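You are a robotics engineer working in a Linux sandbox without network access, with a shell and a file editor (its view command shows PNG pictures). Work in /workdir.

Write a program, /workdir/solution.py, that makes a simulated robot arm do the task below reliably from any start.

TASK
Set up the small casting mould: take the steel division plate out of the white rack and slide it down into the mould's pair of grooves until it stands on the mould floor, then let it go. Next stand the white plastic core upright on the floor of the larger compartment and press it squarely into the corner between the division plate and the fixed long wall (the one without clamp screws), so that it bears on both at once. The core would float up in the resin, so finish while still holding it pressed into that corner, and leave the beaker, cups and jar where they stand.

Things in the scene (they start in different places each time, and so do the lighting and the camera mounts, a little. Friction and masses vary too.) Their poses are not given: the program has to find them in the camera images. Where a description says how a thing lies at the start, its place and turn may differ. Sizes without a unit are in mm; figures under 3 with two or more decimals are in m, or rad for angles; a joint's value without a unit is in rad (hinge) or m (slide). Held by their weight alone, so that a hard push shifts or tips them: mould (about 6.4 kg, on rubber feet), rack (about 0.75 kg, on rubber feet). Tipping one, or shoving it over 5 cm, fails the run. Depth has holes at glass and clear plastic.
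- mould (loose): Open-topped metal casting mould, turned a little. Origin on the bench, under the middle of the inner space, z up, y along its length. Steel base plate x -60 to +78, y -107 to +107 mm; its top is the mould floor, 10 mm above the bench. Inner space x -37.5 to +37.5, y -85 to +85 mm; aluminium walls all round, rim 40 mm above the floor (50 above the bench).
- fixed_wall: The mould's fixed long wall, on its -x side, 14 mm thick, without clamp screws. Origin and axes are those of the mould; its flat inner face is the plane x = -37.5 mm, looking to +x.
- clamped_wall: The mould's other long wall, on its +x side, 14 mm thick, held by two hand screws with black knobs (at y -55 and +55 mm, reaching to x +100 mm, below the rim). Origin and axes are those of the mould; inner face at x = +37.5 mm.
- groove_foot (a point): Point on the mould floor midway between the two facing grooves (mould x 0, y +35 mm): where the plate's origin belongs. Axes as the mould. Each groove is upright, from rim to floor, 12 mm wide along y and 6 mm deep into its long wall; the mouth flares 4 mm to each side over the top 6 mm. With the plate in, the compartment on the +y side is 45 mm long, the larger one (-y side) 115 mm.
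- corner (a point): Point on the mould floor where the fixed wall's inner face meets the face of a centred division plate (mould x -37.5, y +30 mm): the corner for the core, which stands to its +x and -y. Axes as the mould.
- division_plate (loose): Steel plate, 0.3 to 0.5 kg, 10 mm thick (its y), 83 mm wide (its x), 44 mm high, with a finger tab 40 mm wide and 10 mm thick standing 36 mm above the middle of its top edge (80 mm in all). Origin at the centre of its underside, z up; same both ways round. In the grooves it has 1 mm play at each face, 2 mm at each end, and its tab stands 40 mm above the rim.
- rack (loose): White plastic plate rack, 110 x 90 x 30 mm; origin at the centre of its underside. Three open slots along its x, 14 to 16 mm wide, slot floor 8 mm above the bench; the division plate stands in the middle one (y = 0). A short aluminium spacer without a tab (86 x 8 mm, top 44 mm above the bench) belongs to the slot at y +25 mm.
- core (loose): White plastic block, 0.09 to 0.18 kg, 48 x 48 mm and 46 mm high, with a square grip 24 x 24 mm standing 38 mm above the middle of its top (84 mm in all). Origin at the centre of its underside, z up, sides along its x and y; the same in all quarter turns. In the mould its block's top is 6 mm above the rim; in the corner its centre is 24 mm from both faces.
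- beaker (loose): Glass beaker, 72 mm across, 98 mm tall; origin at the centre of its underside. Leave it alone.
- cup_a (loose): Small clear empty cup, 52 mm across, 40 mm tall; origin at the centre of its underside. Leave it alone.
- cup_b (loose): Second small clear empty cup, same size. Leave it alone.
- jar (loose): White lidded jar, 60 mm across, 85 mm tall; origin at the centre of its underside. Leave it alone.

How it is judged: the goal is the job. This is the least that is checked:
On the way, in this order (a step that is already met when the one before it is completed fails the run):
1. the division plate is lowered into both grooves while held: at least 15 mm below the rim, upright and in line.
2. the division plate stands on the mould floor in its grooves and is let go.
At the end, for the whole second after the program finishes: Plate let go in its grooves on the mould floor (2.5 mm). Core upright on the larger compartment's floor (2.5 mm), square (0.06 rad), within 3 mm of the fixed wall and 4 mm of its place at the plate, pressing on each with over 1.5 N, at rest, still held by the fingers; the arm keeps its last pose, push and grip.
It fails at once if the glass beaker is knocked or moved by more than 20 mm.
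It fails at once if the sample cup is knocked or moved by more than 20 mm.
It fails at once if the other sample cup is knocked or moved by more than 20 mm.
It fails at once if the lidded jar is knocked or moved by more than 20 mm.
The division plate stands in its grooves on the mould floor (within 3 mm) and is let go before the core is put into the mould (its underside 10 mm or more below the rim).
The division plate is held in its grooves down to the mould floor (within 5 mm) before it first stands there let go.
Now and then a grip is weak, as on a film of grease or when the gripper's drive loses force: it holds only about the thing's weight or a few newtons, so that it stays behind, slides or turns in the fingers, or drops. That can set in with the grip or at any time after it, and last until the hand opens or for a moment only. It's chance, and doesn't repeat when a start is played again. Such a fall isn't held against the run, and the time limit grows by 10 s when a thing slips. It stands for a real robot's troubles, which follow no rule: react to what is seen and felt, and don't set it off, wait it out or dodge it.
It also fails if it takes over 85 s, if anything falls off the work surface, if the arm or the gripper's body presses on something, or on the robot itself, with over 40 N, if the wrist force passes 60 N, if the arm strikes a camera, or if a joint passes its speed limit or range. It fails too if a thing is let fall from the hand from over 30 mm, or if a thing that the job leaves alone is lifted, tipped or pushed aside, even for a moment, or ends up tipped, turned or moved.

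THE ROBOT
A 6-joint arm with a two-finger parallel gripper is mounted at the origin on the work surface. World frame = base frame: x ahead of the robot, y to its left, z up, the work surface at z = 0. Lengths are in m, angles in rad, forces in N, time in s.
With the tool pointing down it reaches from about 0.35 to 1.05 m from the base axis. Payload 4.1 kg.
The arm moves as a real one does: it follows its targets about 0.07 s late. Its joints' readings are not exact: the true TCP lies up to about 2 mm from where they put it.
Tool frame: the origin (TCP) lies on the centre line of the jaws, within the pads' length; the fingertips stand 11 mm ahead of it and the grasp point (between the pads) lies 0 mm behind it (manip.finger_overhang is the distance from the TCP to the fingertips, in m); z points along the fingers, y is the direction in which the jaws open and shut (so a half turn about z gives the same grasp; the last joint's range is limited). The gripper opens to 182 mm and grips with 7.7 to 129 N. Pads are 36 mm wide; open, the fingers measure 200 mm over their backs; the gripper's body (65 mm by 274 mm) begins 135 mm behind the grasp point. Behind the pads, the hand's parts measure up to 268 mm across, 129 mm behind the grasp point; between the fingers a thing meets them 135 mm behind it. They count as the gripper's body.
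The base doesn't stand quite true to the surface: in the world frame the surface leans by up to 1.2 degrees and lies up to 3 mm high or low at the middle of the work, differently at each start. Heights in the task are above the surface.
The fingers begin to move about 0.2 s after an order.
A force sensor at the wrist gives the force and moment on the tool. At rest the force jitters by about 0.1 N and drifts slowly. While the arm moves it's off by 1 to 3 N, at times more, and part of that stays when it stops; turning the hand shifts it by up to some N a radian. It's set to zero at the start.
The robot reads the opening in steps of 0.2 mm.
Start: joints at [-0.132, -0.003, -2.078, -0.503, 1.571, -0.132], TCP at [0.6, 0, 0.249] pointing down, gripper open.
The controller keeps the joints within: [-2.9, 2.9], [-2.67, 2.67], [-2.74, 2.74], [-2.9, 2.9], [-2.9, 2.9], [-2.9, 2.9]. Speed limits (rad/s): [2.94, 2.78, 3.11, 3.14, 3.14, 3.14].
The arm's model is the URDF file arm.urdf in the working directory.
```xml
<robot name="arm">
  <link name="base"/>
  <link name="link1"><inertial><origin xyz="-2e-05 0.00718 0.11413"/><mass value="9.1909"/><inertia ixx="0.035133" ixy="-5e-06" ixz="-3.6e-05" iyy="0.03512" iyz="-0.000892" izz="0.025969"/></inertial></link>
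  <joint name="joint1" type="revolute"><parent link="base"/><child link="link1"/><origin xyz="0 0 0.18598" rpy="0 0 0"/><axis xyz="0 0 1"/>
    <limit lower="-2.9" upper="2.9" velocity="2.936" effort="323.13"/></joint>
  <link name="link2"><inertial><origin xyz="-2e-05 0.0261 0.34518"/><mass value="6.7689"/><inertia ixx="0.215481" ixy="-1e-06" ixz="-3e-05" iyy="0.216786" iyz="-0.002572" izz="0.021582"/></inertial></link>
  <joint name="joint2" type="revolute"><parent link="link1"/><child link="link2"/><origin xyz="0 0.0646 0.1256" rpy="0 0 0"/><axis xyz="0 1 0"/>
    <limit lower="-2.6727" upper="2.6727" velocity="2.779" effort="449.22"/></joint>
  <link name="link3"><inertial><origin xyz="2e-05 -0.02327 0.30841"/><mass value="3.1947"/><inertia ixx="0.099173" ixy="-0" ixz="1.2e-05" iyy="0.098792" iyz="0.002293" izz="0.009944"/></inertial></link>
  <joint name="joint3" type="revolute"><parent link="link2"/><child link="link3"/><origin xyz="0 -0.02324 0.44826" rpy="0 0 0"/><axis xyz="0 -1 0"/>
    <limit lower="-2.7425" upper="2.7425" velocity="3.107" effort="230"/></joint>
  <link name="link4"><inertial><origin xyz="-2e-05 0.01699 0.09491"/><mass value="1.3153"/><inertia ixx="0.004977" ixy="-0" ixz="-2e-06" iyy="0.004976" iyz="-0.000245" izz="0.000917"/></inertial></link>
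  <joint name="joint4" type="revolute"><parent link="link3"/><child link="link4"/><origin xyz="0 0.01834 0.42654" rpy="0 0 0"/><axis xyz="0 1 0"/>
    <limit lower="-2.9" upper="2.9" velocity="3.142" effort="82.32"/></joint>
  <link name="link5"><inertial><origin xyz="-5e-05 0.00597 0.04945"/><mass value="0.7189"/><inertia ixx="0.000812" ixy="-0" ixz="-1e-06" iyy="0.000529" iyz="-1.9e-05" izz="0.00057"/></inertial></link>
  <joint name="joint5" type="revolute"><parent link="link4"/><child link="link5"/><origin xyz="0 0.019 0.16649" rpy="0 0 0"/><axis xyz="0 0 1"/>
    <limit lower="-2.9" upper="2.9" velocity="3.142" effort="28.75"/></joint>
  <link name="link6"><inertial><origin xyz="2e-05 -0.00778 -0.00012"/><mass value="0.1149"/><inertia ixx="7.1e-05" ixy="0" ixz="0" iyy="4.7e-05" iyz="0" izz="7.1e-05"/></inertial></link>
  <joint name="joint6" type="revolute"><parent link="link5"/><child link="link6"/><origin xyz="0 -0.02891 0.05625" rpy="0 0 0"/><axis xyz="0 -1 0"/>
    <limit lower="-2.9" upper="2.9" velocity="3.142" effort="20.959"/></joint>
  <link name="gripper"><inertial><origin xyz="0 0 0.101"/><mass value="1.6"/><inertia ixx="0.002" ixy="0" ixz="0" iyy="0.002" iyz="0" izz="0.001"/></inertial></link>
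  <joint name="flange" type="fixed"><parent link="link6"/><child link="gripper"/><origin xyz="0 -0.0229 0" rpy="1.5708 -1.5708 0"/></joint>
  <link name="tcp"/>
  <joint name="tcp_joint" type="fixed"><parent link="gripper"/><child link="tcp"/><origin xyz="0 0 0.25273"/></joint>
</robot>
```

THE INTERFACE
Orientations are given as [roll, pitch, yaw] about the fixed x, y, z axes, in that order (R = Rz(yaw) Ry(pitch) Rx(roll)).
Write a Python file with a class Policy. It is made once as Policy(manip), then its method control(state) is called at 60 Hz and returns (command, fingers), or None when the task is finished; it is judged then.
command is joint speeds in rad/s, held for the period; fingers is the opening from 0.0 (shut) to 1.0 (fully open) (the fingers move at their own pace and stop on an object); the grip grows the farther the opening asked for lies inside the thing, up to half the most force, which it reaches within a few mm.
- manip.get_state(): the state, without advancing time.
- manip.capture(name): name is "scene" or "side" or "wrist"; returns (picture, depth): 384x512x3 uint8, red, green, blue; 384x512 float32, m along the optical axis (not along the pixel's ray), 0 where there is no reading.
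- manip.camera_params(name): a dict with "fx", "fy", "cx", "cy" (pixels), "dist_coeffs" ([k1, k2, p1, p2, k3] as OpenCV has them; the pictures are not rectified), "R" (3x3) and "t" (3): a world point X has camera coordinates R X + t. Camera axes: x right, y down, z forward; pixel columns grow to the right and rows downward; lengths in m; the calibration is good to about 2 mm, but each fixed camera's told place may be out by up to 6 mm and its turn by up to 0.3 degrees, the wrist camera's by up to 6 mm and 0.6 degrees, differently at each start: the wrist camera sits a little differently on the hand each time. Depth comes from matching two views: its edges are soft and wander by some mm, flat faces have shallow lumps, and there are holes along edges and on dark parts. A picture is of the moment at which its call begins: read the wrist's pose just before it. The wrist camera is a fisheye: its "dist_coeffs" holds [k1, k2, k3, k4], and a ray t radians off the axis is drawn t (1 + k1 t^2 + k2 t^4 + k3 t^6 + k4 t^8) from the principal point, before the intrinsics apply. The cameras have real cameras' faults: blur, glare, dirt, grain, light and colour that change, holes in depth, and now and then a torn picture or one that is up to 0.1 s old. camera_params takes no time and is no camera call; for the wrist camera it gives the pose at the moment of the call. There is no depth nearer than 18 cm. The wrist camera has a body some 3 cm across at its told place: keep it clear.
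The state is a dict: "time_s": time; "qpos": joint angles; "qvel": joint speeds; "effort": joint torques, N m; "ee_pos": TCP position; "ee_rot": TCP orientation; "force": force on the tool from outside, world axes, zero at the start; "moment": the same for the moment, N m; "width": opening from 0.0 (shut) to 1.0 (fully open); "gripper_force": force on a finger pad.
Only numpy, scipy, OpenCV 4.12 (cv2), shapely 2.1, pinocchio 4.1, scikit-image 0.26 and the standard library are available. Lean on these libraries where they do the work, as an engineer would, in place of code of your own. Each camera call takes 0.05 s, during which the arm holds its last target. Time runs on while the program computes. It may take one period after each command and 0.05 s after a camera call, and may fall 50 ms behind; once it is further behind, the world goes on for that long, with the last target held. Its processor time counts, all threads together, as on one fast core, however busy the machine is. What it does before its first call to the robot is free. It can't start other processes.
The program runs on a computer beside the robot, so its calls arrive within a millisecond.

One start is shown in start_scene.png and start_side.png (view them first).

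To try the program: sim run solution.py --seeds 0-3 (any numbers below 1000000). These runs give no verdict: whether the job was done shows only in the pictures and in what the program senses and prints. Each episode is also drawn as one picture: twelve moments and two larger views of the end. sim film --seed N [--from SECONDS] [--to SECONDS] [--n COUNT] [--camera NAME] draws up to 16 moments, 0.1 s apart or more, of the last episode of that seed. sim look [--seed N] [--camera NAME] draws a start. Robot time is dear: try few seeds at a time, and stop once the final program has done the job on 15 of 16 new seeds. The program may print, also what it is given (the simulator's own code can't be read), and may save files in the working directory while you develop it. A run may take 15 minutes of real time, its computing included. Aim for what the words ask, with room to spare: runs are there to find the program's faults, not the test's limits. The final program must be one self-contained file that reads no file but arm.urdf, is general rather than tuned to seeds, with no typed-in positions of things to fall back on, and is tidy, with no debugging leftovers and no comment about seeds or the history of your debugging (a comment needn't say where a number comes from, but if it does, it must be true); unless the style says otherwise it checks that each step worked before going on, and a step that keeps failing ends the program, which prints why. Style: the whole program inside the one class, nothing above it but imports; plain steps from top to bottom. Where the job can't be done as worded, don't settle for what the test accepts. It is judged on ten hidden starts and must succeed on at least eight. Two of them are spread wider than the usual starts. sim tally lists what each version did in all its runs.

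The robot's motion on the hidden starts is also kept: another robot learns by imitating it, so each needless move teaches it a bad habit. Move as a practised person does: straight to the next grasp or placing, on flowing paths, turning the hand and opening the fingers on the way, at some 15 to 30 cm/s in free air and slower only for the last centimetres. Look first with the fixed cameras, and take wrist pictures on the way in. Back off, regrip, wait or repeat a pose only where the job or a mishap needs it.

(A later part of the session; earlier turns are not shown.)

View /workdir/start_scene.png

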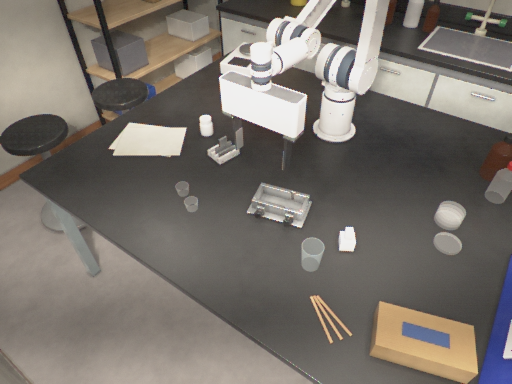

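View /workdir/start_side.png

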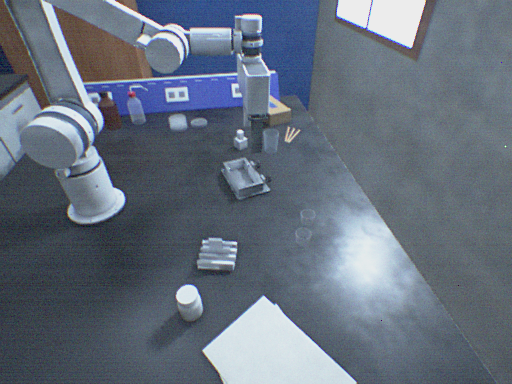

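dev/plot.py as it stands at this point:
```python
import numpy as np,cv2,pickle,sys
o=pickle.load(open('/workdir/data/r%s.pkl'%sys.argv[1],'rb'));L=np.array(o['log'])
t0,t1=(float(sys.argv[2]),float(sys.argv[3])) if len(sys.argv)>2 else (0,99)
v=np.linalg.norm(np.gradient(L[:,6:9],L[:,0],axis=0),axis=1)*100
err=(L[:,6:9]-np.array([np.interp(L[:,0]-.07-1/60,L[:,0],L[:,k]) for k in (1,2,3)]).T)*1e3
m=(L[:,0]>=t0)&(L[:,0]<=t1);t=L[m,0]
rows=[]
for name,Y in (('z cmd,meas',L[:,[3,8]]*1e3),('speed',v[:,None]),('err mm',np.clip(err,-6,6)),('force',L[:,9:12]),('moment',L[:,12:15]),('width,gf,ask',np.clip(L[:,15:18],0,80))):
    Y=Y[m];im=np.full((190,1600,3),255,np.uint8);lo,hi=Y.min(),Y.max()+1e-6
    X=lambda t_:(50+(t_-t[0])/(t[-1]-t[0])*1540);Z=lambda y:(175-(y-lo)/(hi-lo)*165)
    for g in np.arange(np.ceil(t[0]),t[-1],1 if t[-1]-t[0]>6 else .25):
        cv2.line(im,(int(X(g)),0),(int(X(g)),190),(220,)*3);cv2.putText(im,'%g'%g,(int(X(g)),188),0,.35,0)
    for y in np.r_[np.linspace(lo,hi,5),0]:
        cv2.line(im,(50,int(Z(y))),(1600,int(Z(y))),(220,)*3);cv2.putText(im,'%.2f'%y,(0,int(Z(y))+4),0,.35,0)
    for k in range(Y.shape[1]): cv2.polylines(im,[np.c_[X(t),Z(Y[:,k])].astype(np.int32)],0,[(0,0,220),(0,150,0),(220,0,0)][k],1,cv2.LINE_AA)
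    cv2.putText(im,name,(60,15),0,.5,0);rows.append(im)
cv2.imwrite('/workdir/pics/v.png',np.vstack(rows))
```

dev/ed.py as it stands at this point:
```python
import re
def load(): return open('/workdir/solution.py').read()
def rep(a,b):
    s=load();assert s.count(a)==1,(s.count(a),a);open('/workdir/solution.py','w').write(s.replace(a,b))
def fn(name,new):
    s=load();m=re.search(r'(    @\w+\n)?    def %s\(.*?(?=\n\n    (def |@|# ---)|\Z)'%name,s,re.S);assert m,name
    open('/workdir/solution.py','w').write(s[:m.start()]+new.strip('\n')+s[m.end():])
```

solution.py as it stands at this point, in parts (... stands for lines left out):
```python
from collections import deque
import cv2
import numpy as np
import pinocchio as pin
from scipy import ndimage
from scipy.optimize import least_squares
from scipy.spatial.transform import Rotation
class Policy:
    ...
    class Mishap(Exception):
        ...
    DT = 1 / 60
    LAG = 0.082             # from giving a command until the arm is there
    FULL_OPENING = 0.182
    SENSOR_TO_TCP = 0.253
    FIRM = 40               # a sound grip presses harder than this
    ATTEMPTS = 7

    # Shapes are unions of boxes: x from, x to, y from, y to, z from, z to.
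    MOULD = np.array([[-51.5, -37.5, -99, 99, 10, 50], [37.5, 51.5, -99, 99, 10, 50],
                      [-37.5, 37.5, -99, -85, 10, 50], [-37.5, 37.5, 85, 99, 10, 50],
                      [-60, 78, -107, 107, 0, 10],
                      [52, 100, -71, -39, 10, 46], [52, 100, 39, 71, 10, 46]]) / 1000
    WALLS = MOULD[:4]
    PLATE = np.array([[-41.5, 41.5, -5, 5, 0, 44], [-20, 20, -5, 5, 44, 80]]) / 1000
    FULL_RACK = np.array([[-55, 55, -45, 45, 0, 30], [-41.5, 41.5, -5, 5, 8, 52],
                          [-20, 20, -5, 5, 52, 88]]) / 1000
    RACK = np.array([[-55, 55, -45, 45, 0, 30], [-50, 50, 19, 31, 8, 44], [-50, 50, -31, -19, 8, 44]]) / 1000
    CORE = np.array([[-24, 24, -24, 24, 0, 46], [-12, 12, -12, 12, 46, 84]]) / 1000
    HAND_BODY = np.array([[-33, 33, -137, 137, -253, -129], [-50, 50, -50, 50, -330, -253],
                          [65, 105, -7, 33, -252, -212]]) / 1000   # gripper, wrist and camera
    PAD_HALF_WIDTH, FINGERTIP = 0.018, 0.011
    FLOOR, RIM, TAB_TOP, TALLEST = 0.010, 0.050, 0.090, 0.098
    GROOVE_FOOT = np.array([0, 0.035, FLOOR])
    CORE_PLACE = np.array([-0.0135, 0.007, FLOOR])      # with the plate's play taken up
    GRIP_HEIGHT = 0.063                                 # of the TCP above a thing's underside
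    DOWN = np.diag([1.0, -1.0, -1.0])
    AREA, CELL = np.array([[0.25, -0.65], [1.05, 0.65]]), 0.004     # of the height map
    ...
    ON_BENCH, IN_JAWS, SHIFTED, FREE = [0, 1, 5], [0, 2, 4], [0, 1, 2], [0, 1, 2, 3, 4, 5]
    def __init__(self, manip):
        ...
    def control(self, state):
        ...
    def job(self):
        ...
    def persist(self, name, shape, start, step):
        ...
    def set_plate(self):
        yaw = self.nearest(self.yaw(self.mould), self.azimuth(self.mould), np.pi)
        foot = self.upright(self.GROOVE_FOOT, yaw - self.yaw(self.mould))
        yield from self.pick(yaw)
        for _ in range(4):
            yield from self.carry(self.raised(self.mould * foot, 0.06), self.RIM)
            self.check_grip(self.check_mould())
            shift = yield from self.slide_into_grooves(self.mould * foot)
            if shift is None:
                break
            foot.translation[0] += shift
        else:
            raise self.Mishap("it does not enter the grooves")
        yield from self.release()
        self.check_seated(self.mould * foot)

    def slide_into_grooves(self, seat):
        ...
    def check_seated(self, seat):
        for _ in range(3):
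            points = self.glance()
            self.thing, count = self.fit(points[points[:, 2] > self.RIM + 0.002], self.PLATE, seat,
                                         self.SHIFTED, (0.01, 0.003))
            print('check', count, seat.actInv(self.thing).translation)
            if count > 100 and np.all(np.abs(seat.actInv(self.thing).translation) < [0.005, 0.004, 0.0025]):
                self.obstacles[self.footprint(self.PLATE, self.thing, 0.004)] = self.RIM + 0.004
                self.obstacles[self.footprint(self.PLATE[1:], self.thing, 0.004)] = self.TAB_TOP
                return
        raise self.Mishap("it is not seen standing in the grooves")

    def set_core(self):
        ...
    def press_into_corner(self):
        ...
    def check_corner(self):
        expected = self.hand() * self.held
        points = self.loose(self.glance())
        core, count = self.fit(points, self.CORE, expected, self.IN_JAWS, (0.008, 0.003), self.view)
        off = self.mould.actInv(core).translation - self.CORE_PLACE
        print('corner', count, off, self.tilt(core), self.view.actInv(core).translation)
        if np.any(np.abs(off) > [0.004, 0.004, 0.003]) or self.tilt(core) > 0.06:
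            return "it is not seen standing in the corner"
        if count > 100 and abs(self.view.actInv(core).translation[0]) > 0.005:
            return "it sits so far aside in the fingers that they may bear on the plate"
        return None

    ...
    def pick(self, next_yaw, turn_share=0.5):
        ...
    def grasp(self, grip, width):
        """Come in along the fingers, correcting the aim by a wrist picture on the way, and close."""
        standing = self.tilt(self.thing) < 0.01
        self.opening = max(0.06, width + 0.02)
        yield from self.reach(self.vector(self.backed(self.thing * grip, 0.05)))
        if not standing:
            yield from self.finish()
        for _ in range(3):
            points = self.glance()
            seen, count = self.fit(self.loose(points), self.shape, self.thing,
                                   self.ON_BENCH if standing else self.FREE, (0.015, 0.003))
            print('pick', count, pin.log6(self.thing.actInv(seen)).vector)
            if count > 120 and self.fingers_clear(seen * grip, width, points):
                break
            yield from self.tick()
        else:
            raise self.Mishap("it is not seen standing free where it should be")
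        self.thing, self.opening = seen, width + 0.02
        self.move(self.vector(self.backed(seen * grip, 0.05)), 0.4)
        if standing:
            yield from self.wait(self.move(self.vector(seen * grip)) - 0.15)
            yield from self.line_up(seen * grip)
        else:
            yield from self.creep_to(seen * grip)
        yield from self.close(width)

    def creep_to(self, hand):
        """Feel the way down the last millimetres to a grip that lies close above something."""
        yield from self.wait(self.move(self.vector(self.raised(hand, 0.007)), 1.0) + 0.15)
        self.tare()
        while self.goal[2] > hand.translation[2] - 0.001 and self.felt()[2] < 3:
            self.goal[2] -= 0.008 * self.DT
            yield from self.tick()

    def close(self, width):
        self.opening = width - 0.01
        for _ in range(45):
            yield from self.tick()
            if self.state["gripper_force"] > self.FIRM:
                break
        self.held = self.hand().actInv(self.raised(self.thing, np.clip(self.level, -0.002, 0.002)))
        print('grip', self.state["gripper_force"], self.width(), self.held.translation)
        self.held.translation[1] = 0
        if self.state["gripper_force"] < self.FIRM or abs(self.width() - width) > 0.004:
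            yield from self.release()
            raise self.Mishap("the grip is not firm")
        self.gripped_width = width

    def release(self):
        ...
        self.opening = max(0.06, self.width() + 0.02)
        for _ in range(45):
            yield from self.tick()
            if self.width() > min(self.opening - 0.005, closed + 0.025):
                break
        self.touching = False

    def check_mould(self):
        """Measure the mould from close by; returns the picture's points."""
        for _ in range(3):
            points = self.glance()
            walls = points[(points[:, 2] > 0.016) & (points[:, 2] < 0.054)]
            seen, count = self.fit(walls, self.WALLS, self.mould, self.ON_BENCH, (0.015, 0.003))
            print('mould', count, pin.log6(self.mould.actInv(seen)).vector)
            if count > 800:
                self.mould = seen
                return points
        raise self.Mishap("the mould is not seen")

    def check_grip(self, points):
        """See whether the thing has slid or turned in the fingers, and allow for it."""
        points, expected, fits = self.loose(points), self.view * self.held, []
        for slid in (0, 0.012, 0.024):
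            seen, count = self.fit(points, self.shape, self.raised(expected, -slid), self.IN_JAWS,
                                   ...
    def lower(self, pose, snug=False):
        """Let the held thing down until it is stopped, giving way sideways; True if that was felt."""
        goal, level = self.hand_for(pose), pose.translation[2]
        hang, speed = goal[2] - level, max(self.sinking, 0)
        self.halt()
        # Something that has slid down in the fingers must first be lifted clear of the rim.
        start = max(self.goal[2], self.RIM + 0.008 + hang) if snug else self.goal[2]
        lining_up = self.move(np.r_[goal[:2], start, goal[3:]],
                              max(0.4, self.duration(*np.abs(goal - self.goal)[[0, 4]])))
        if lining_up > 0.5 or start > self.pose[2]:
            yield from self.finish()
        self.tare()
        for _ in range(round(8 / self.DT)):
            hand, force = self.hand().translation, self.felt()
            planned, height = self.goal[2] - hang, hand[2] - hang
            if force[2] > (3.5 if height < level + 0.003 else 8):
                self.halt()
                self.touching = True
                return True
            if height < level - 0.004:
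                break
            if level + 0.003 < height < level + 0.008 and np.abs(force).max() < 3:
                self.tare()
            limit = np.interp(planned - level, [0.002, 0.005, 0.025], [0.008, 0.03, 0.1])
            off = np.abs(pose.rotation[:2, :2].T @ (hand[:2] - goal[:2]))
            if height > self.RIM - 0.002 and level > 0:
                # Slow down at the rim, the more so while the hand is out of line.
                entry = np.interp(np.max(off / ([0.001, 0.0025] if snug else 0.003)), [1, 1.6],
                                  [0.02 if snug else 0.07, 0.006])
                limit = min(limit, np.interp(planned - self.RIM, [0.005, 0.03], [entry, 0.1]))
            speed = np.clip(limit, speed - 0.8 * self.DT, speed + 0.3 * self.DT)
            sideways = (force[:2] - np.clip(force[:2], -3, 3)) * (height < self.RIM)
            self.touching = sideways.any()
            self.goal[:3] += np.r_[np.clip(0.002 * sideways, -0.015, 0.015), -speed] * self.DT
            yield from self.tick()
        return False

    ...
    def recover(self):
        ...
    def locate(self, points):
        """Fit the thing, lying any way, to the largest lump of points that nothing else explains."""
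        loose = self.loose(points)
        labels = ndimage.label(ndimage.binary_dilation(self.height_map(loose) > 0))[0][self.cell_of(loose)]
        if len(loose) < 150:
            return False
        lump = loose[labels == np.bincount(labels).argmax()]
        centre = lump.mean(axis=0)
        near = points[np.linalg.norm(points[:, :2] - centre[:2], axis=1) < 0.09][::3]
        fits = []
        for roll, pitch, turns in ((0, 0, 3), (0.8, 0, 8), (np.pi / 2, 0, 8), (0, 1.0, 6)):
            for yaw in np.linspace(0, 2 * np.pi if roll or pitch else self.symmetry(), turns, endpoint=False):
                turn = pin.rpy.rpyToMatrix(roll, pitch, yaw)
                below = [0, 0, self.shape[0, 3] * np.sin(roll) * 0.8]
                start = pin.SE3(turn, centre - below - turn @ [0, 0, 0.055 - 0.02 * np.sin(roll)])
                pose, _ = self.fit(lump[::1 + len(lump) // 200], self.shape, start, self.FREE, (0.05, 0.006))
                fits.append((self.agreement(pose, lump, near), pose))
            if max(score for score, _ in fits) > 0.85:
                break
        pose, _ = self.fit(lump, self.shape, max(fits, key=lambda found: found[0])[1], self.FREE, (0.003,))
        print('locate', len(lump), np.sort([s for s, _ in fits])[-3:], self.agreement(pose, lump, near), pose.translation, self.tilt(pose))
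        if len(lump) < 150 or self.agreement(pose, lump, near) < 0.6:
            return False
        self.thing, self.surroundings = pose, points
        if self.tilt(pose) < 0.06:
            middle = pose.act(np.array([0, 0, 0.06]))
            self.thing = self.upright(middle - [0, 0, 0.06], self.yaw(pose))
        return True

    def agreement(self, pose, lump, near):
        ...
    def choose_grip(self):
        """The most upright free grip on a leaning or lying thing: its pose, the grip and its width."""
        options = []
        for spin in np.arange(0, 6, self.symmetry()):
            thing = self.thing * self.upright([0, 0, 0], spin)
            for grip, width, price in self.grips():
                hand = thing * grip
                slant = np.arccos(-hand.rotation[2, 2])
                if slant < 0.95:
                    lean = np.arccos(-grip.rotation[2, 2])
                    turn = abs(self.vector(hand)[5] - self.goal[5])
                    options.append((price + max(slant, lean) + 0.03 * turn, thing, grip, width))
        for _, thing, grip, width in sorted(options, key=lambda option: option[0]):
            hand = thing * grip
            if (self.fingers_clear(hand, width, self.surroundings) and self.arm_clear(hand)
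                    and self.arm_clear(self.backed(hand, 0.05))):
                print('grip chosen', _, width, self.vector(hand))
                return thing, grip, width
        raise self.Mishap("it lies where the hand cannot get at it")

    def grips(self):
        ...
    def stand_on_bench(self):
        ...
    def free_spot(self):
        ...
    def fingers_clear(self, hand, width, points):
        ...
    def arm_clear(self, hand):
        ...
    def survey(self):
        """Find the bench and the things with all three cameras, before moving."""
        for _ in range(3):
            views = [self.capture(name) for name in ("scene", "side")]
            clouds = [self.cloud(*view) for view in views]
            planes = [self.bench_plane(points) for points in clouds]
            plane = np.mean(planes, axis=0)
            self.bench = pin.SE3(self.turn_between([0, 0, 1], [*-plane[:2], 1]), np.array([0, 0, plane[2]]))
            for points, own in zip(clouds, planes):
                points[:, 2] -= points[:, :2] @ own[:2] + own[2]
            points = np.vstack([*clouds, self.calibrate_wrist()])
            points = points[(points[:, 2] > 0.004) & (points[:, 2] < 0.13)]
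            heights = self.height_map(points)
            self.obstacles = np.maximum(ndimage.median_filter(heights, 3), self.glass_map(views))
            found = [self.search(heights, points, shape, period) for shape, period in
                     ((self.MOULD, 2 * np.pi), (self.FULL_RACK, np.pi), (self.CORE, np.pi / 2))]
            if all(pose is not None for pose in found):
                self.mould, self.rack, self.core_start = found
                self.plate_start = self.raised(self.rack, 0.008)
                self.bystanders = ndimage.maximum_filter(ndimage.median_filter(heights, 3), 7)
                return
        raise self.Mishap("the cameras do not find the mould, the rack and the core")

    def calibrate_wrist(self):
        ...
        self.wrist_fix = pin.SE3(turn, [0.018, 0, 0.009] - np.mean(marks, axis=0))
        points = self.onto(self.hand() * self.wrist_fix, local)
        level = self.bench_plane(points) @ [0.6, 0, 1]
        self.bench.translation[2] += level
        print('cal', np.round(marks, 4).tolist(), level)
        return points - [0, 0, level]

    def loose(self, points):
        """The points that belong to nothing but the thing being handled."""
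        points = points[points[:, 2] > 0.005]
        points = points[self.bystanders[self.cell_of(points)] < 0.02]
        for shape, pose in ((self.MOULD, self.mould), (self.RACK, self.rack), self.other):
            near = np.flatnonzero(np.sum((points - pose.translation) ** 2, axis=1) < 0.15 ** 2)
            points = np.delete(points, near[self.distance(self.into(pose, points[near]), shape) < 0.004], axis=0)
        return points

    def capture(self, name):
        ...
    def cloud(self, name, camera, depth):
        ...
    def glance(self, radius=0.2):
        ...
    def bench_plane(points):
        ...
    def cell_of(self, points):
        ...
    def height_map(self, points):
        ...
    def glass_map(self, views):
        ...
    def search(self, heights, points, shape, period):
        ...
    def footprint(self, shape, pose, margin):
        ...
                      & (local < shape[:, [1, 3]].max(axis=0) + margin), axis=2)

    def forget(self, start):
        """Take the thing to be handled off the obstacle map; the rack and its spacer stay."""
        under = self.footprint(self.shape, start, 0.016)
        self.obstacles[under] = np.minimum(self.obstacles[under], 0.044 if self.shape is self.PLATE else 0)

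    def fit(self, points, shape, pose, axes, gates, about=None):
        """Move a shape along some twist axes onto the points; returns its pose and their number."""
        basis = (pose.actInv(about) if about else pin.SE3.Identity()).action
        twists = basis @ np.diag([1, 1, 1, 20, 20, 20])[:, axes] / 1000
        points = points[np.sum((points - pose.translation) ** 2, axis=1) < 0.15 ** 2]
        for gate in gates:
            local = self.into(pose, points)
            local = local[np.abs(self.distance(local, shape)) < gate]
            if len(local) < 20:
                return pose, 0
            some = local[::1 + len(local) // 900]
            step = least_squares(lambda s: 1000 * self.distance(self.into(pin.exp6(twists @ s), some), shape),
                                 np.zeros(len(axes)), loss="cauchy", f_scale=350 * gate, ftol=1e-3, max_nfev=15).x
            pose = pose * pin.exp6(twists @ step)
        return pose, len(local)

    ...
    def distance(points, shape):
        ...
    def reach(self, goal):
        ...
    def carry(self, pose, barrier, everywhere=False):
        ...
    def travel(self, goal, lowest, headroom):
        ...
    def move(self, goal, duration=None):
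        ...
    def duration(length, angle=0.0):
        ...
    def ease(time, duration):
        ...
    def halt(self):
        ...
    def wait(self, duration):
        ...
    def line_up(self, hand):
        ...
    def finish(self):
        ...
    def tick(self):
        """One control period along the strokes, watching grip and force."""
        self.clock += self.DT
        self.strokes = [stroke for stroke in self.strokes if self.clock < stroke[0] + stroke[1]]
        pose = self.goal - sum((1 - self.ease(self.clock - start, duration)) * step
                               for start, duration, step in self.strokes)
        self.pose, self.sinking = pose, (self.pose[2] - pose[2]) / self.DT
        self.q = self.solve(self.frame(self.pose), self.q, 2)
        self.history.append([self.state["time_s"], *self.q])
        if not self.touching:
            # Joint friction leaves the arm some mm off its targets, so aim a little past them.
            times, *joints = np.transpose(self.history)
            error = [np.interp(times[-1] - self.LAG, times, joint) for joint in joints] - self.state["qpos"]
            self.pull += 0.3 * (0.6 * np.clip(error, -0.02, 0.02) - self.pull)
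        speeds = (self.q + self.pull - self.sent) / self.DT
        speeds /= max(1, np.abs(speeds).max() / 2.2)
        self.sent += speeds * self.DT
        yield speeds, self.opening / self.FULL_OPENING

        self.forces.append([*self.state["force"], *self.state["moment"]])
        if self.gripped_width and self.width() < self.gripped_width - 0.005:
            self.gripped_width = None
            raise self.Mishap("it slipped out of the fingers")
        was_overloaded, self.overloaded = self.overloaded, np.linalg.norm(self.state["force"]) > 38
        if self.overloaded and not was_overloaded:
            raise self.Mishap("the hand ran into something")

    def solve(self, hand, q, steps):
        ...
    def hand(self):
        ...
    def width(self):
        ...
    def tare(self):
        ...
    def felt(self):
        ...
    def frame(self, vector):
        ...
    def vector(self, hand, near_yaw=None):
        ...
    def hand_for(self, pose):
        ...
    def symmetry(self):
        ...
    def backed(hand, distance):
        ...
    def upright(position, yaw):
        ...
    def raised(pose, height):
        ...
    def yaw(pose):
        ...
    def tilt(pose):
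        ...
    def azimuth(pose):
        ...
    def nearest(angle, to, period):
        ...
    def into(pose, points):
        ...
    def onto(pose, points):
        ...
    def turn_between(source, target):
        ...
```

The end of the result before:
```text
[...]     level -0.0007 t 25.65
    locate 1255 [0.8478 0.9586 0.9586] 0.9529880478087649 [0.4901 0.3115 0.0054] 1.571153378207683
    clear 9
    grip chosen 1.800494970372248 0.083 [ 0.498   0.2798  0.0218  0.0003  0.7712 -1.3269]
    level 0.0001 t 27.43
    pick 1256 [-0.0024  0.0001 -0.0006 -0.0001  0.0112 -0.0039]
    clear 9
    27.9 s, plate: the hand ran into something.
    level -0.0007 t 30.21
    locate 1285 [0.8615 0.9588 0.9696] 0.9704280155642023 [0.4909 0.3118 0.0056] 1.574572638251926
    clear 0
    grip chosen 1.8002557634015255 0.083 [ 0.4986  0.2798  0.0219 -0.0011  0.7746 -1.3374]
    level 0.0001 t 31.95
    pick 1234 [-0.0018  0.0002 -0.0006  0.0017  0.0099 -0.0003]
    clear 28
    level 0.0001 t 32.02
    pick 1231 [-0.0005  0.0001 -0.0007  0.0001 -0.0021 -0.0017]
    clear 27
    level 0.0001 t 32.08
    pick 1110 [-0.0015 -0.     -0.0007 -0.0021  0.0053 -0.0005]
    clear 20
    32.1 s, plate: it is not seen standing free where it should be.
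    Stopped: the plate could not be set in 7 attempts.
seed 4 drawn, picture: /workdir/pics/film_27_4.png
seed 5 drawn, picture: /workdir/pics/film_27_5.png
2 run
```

```bash
cd /workdir; sim film --seed 5 --from 13.4 --to 15 --n 4 --camera side;  sim film --seed 4 --from 9 --to 33 --n 16 --camera scene; python3 dev/plot.py 20543 12 16
```

```text
picture: /workdir/pics/part_1_5.png
picture: /workdir/pics/part_2_4.png
```

View /workdir/pics/part_1_5.png

View /workdir/pics/part_2_4.png

View /workdir/pics/v.png

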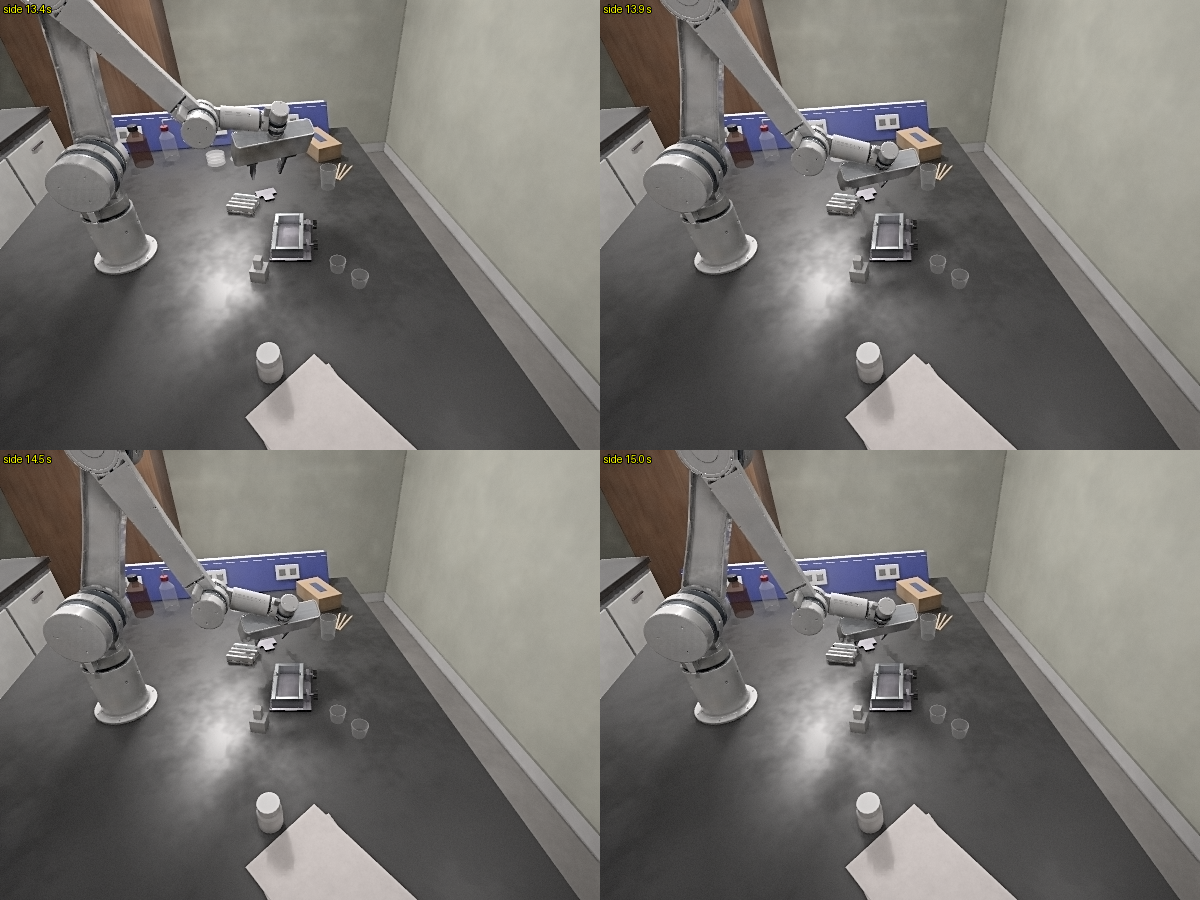

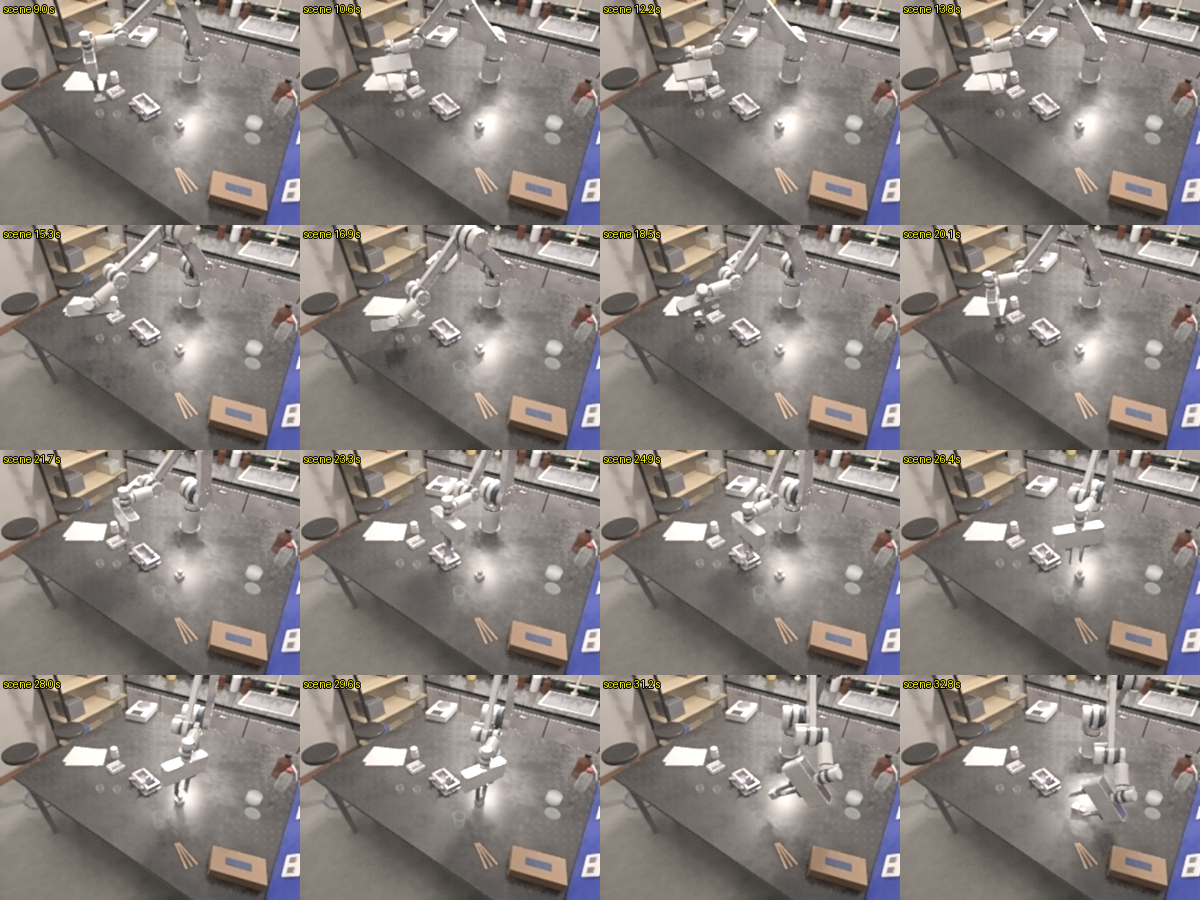

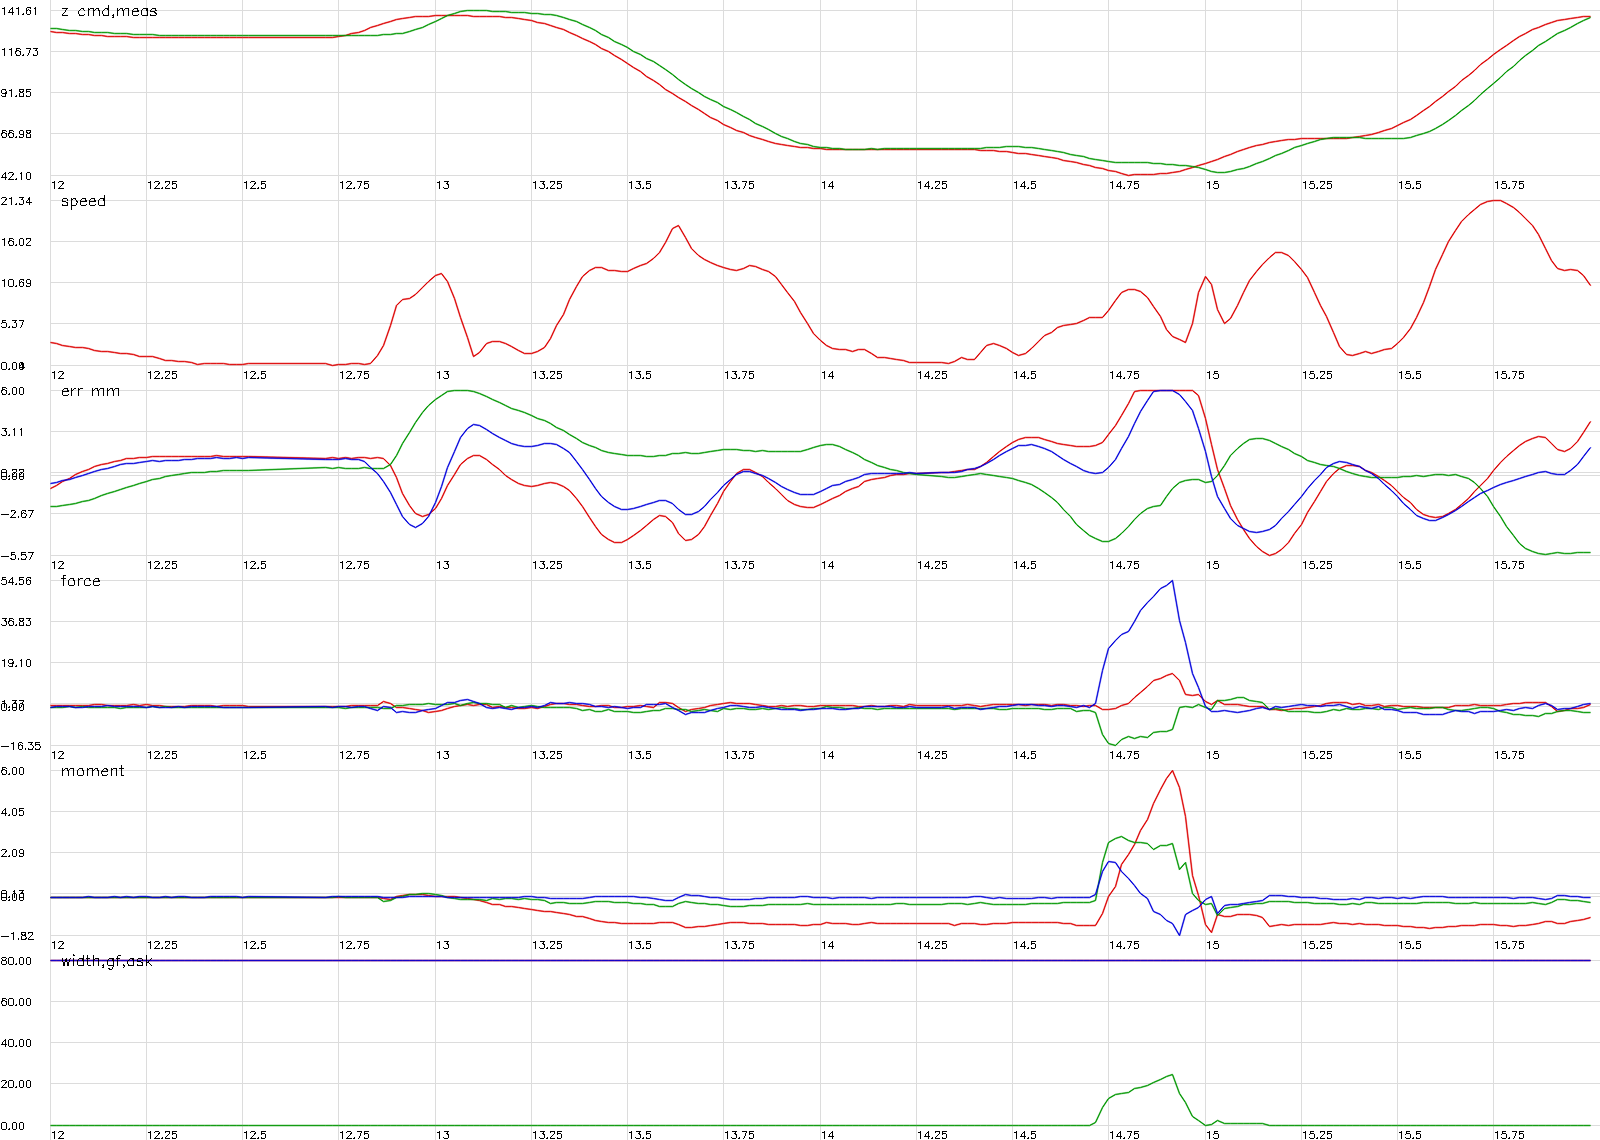

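```bash
cd /workdir; cat > dev/e4.py <<'E'
from ed import *
rep('''    RACK = np.array([[-55, 55, -45, 45, 0, 30], [-50, 50, 19, 31, 8, 44], [-50, 50, -31, -19, 8, 44]]) / 1000
''','''    RACK = np.array([[-55, 55, -45, -32.5, 0, 30], [-55, 55, -17.5, -7.5, 0, 30],
                     [-55, 55, 7.5, 17.5, 0, 30], [-55, 55, 32.5, 45, 0, 30], [-55, 55, -45, 45, 0, 8],
                     [-52, 52, 19, 31, 8, 44], [-52, 52, -31, -19, 8, 44]]) / 1000  # spacer on either side
''')
fn('fingers_clear','''
    def fingers_clear(self, hand, width):
        """Whether the fingers, opened for a grip, stay off the bench and off all other things."""
        fingers = np.stack(np.meshgrid(np.linspace(-1, 1, 7) * self.PAD_HALF_WIDTH,
                                       np.outer([-1, 1], width / 2 + np.array([0.002, 0.011, 0.02])),
                                       self.FINGERTIP - np.arange(0, 0.1, 0.005)), axis=-1).reshape(-1, 3)
        fingers = self.onto(hand, fingers)
        return (np.all(fingers[:, 2] > self.bystanders[self.cell_of(fingers)] - 0.002)
                and all(self.distance(self.into(pose, fingers), shape).min() > 0.002
                        for shape, pose in self.fixtures()))
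''')
rep('''            if (self.fingers_clear(hand, width, self.surroundings) and self.arm_clear(hand)
                    and self.arm_clear(self.backed(hand, 0.05))):''','''            if self.fingers_clear(hand, width) and self.arm_clear(hand) and self.arm_clear(self.backed(hand, 0.05)):''')
rep('self.thing, self.surroundings = pose, points','self.thing = pose')
rep('''        for shape, pose in ((self.MOULD, self.mould), (self.RACK, self.rack), self.other):''','''        for shape, pose in self.fixtures():''')
rep('''    def loose(self, points):''','''    def fixtures(self):
        return (self.MOULD, self.mould), (self.RACK, self.rack), self.other

    def loose(self, points):''')
rep('''        loose = self.loose(points)
        labels = ndimage.label(ndimage.binary_dilation(self.height_map(loose) > 0))[0][self.cell_of(loose)]
        if len(loose) < 150:
            return False
''','''        self.mould = self.measured(points, self.MOULD[:4], self.mould) or self.mould
        self.rack = self.measured(points, self.RACK[:4], self.rack) or self.rack
        self.other = self.other[0], self.measured(points, *self.other) or self.other[1]
        loose = self.loose(points)
        if len(loose) < 150:
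            return False
        labels = ndimage.label(ndimage.binary_dilation(self.height_map(loose) > 0))[0][self.cell_of(loose)]
''')
rep('    WALLS = MOULD[:4]\n','')
fn('check_mould','''
    def check_mould(self):
        """Measure the mould from close by; returns the picture's points."""
        for _ in range(3):
            points = self.glance()
            seen = self.measured(points, self.MOULD[:4], self.mould, 800)
            if seen:
                print('mould', pin.log6(self.mould.actInv(seen)).vector)
                self.mould = seen
                return points
        raise self.Mishap("the mould is not seen")
''')
rep('''    def fit(self, points''','''    def measured(self, points, shape, pose, enough=500):
        """The corrected pose of something standing, or None if too little of it is seen."""
        points = points[(points[:, 2] > 0.016) & (points[:, 2] < pose.translation[2] + shape[:, 5].max() + 0.004)]
        pose, count = self.fit(points, shape, pose, self.ON_BENCH, (0.015, 0.003))
        return pose if count > enough else None

    def fit(self, points''')
rep('''            points = self.glance()
            seen, count = self.fit(self.loose(points), self.shape, self.thing,
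                                   self.ON_BENCH if standing else self.FREE, (0.015, 0.003))
''','''            points = self.loose(self.glance())
            if standing:
                above = points[:, 2] - self.thing.translation[2]
                seen, _ = self.fit(points[above > 0.042], self.shape, self.thing, self.ON_BENCH, (0.02,))
                seen, count = self.fit(points[above > 0.026], self.shape, seen, self.ON_BENCH, (0.003,))
            else:
                seen, count = self.fit(points, self.shape, self.thing, self.FREE, (0.006, 0.003))
''')
rep('self.fingers_clear(seen * grip, width, points):','self.fingers_clear(seen * grip, width):')
rep('''            self.obstacles = np.maximum(ndimage.median_filter(heights, 3), self.glass_map(views))
''','''            glass = self.glass_map(views)
            self.obstacles = np.maximum(ndimage.median_filter(heights, 3), glass)
''')
rep('''                self.bystanders = ndimage.maximum_filter(ndimage.median_filter(heights, 3), 7)
''','''                others = np.maximum(ndimage.grey_opening(heights, 4), glass)
                self.bystanders = ndimage.maximum_filter(others * (others > 0.02), 7)
''')
rep('self.bystanders[self.cell_of(points)] < 0.02','self.bystanders[self.cell_of(points)] == 0')
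rep('self.raised(hand, 0.007)), 1.0) + 0.15)','self.raised(hand, 0.007)), 1.5) + 0.1)')
rep('''        was_overloaded, self.overloaded = self.overloaded, np.linalg.norm(self.state["force"]) > 38
        if self.overloaded and not was_overloaded:
''','''        limit = 38 if self.gripped_width or self.touching else 16
        was_overloaded, self.overloaded = self.overloaded, np.linalg.norm(self.state["force"]) > limit
        if self.overloaded and not was_overloaded:
            self.pose = self.vector(self.hand(), self.pose[5])
''')
rep('''        self.opening = width - 0.01
''','''        self.opening, self.touching = width - 0.01, True
''')
rep('''        self.gripped_width = width
''','''        self.gripped_width, self.touching = width, False
''')
rep('''        self.tare()
        while self.goal''','''        self.tare()
        self.touching = True
        while self.goal''')
E
cd dev; python3 e4.py
sed -i 's/R=pin.rpy.rpyToMatrix(ang,0,yaw) if s.shape is s.PLATE else .*/R=pin.rpy.rpyToMatrix(ang,0,yaw) if s.shape is s.PLATE else pin.rpy.rpyToMatrix(0,ang,s.azimuth(spot)+rng.choice([-1,1])*1.57+rng.uniform(-.3,.3))/' inj.py
cat > t3.py <<'E'
import sys,os,glob,pickle,numpy as np,cv2
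os.chdir('/workdir');sys.path.insert(0,'.')
from solution import Policy
class M:
    def __init__(s,o): s.o=o
    def camera_params(s,n): return s.o[n][0][2]
    def capture(s,n): return s.o[n][0][:2]
T=[]
for f in sorted(glob.glob('data/g*'))[::2]:
    o=pickle.load(open(f,'rb'));s=Policy(M(o));s.state=o['state'];s.survey()
    T.append(np.hstack([cv2.applyColorMap(np.uint8(np.clip(h[::-1,::-1]/.11*255,0,255)),cv2.COLORMAP_TURBO) for h in (s.obstacles,s.bystanders)]))
cv2.imwrite('pics/v.png',cv2.resize(np.vstack(T),None,fx=1.7,fy=1.7,interpolation=0))
E
python3 t3.py >/dev/null
```

View /workdir/pics/v.png

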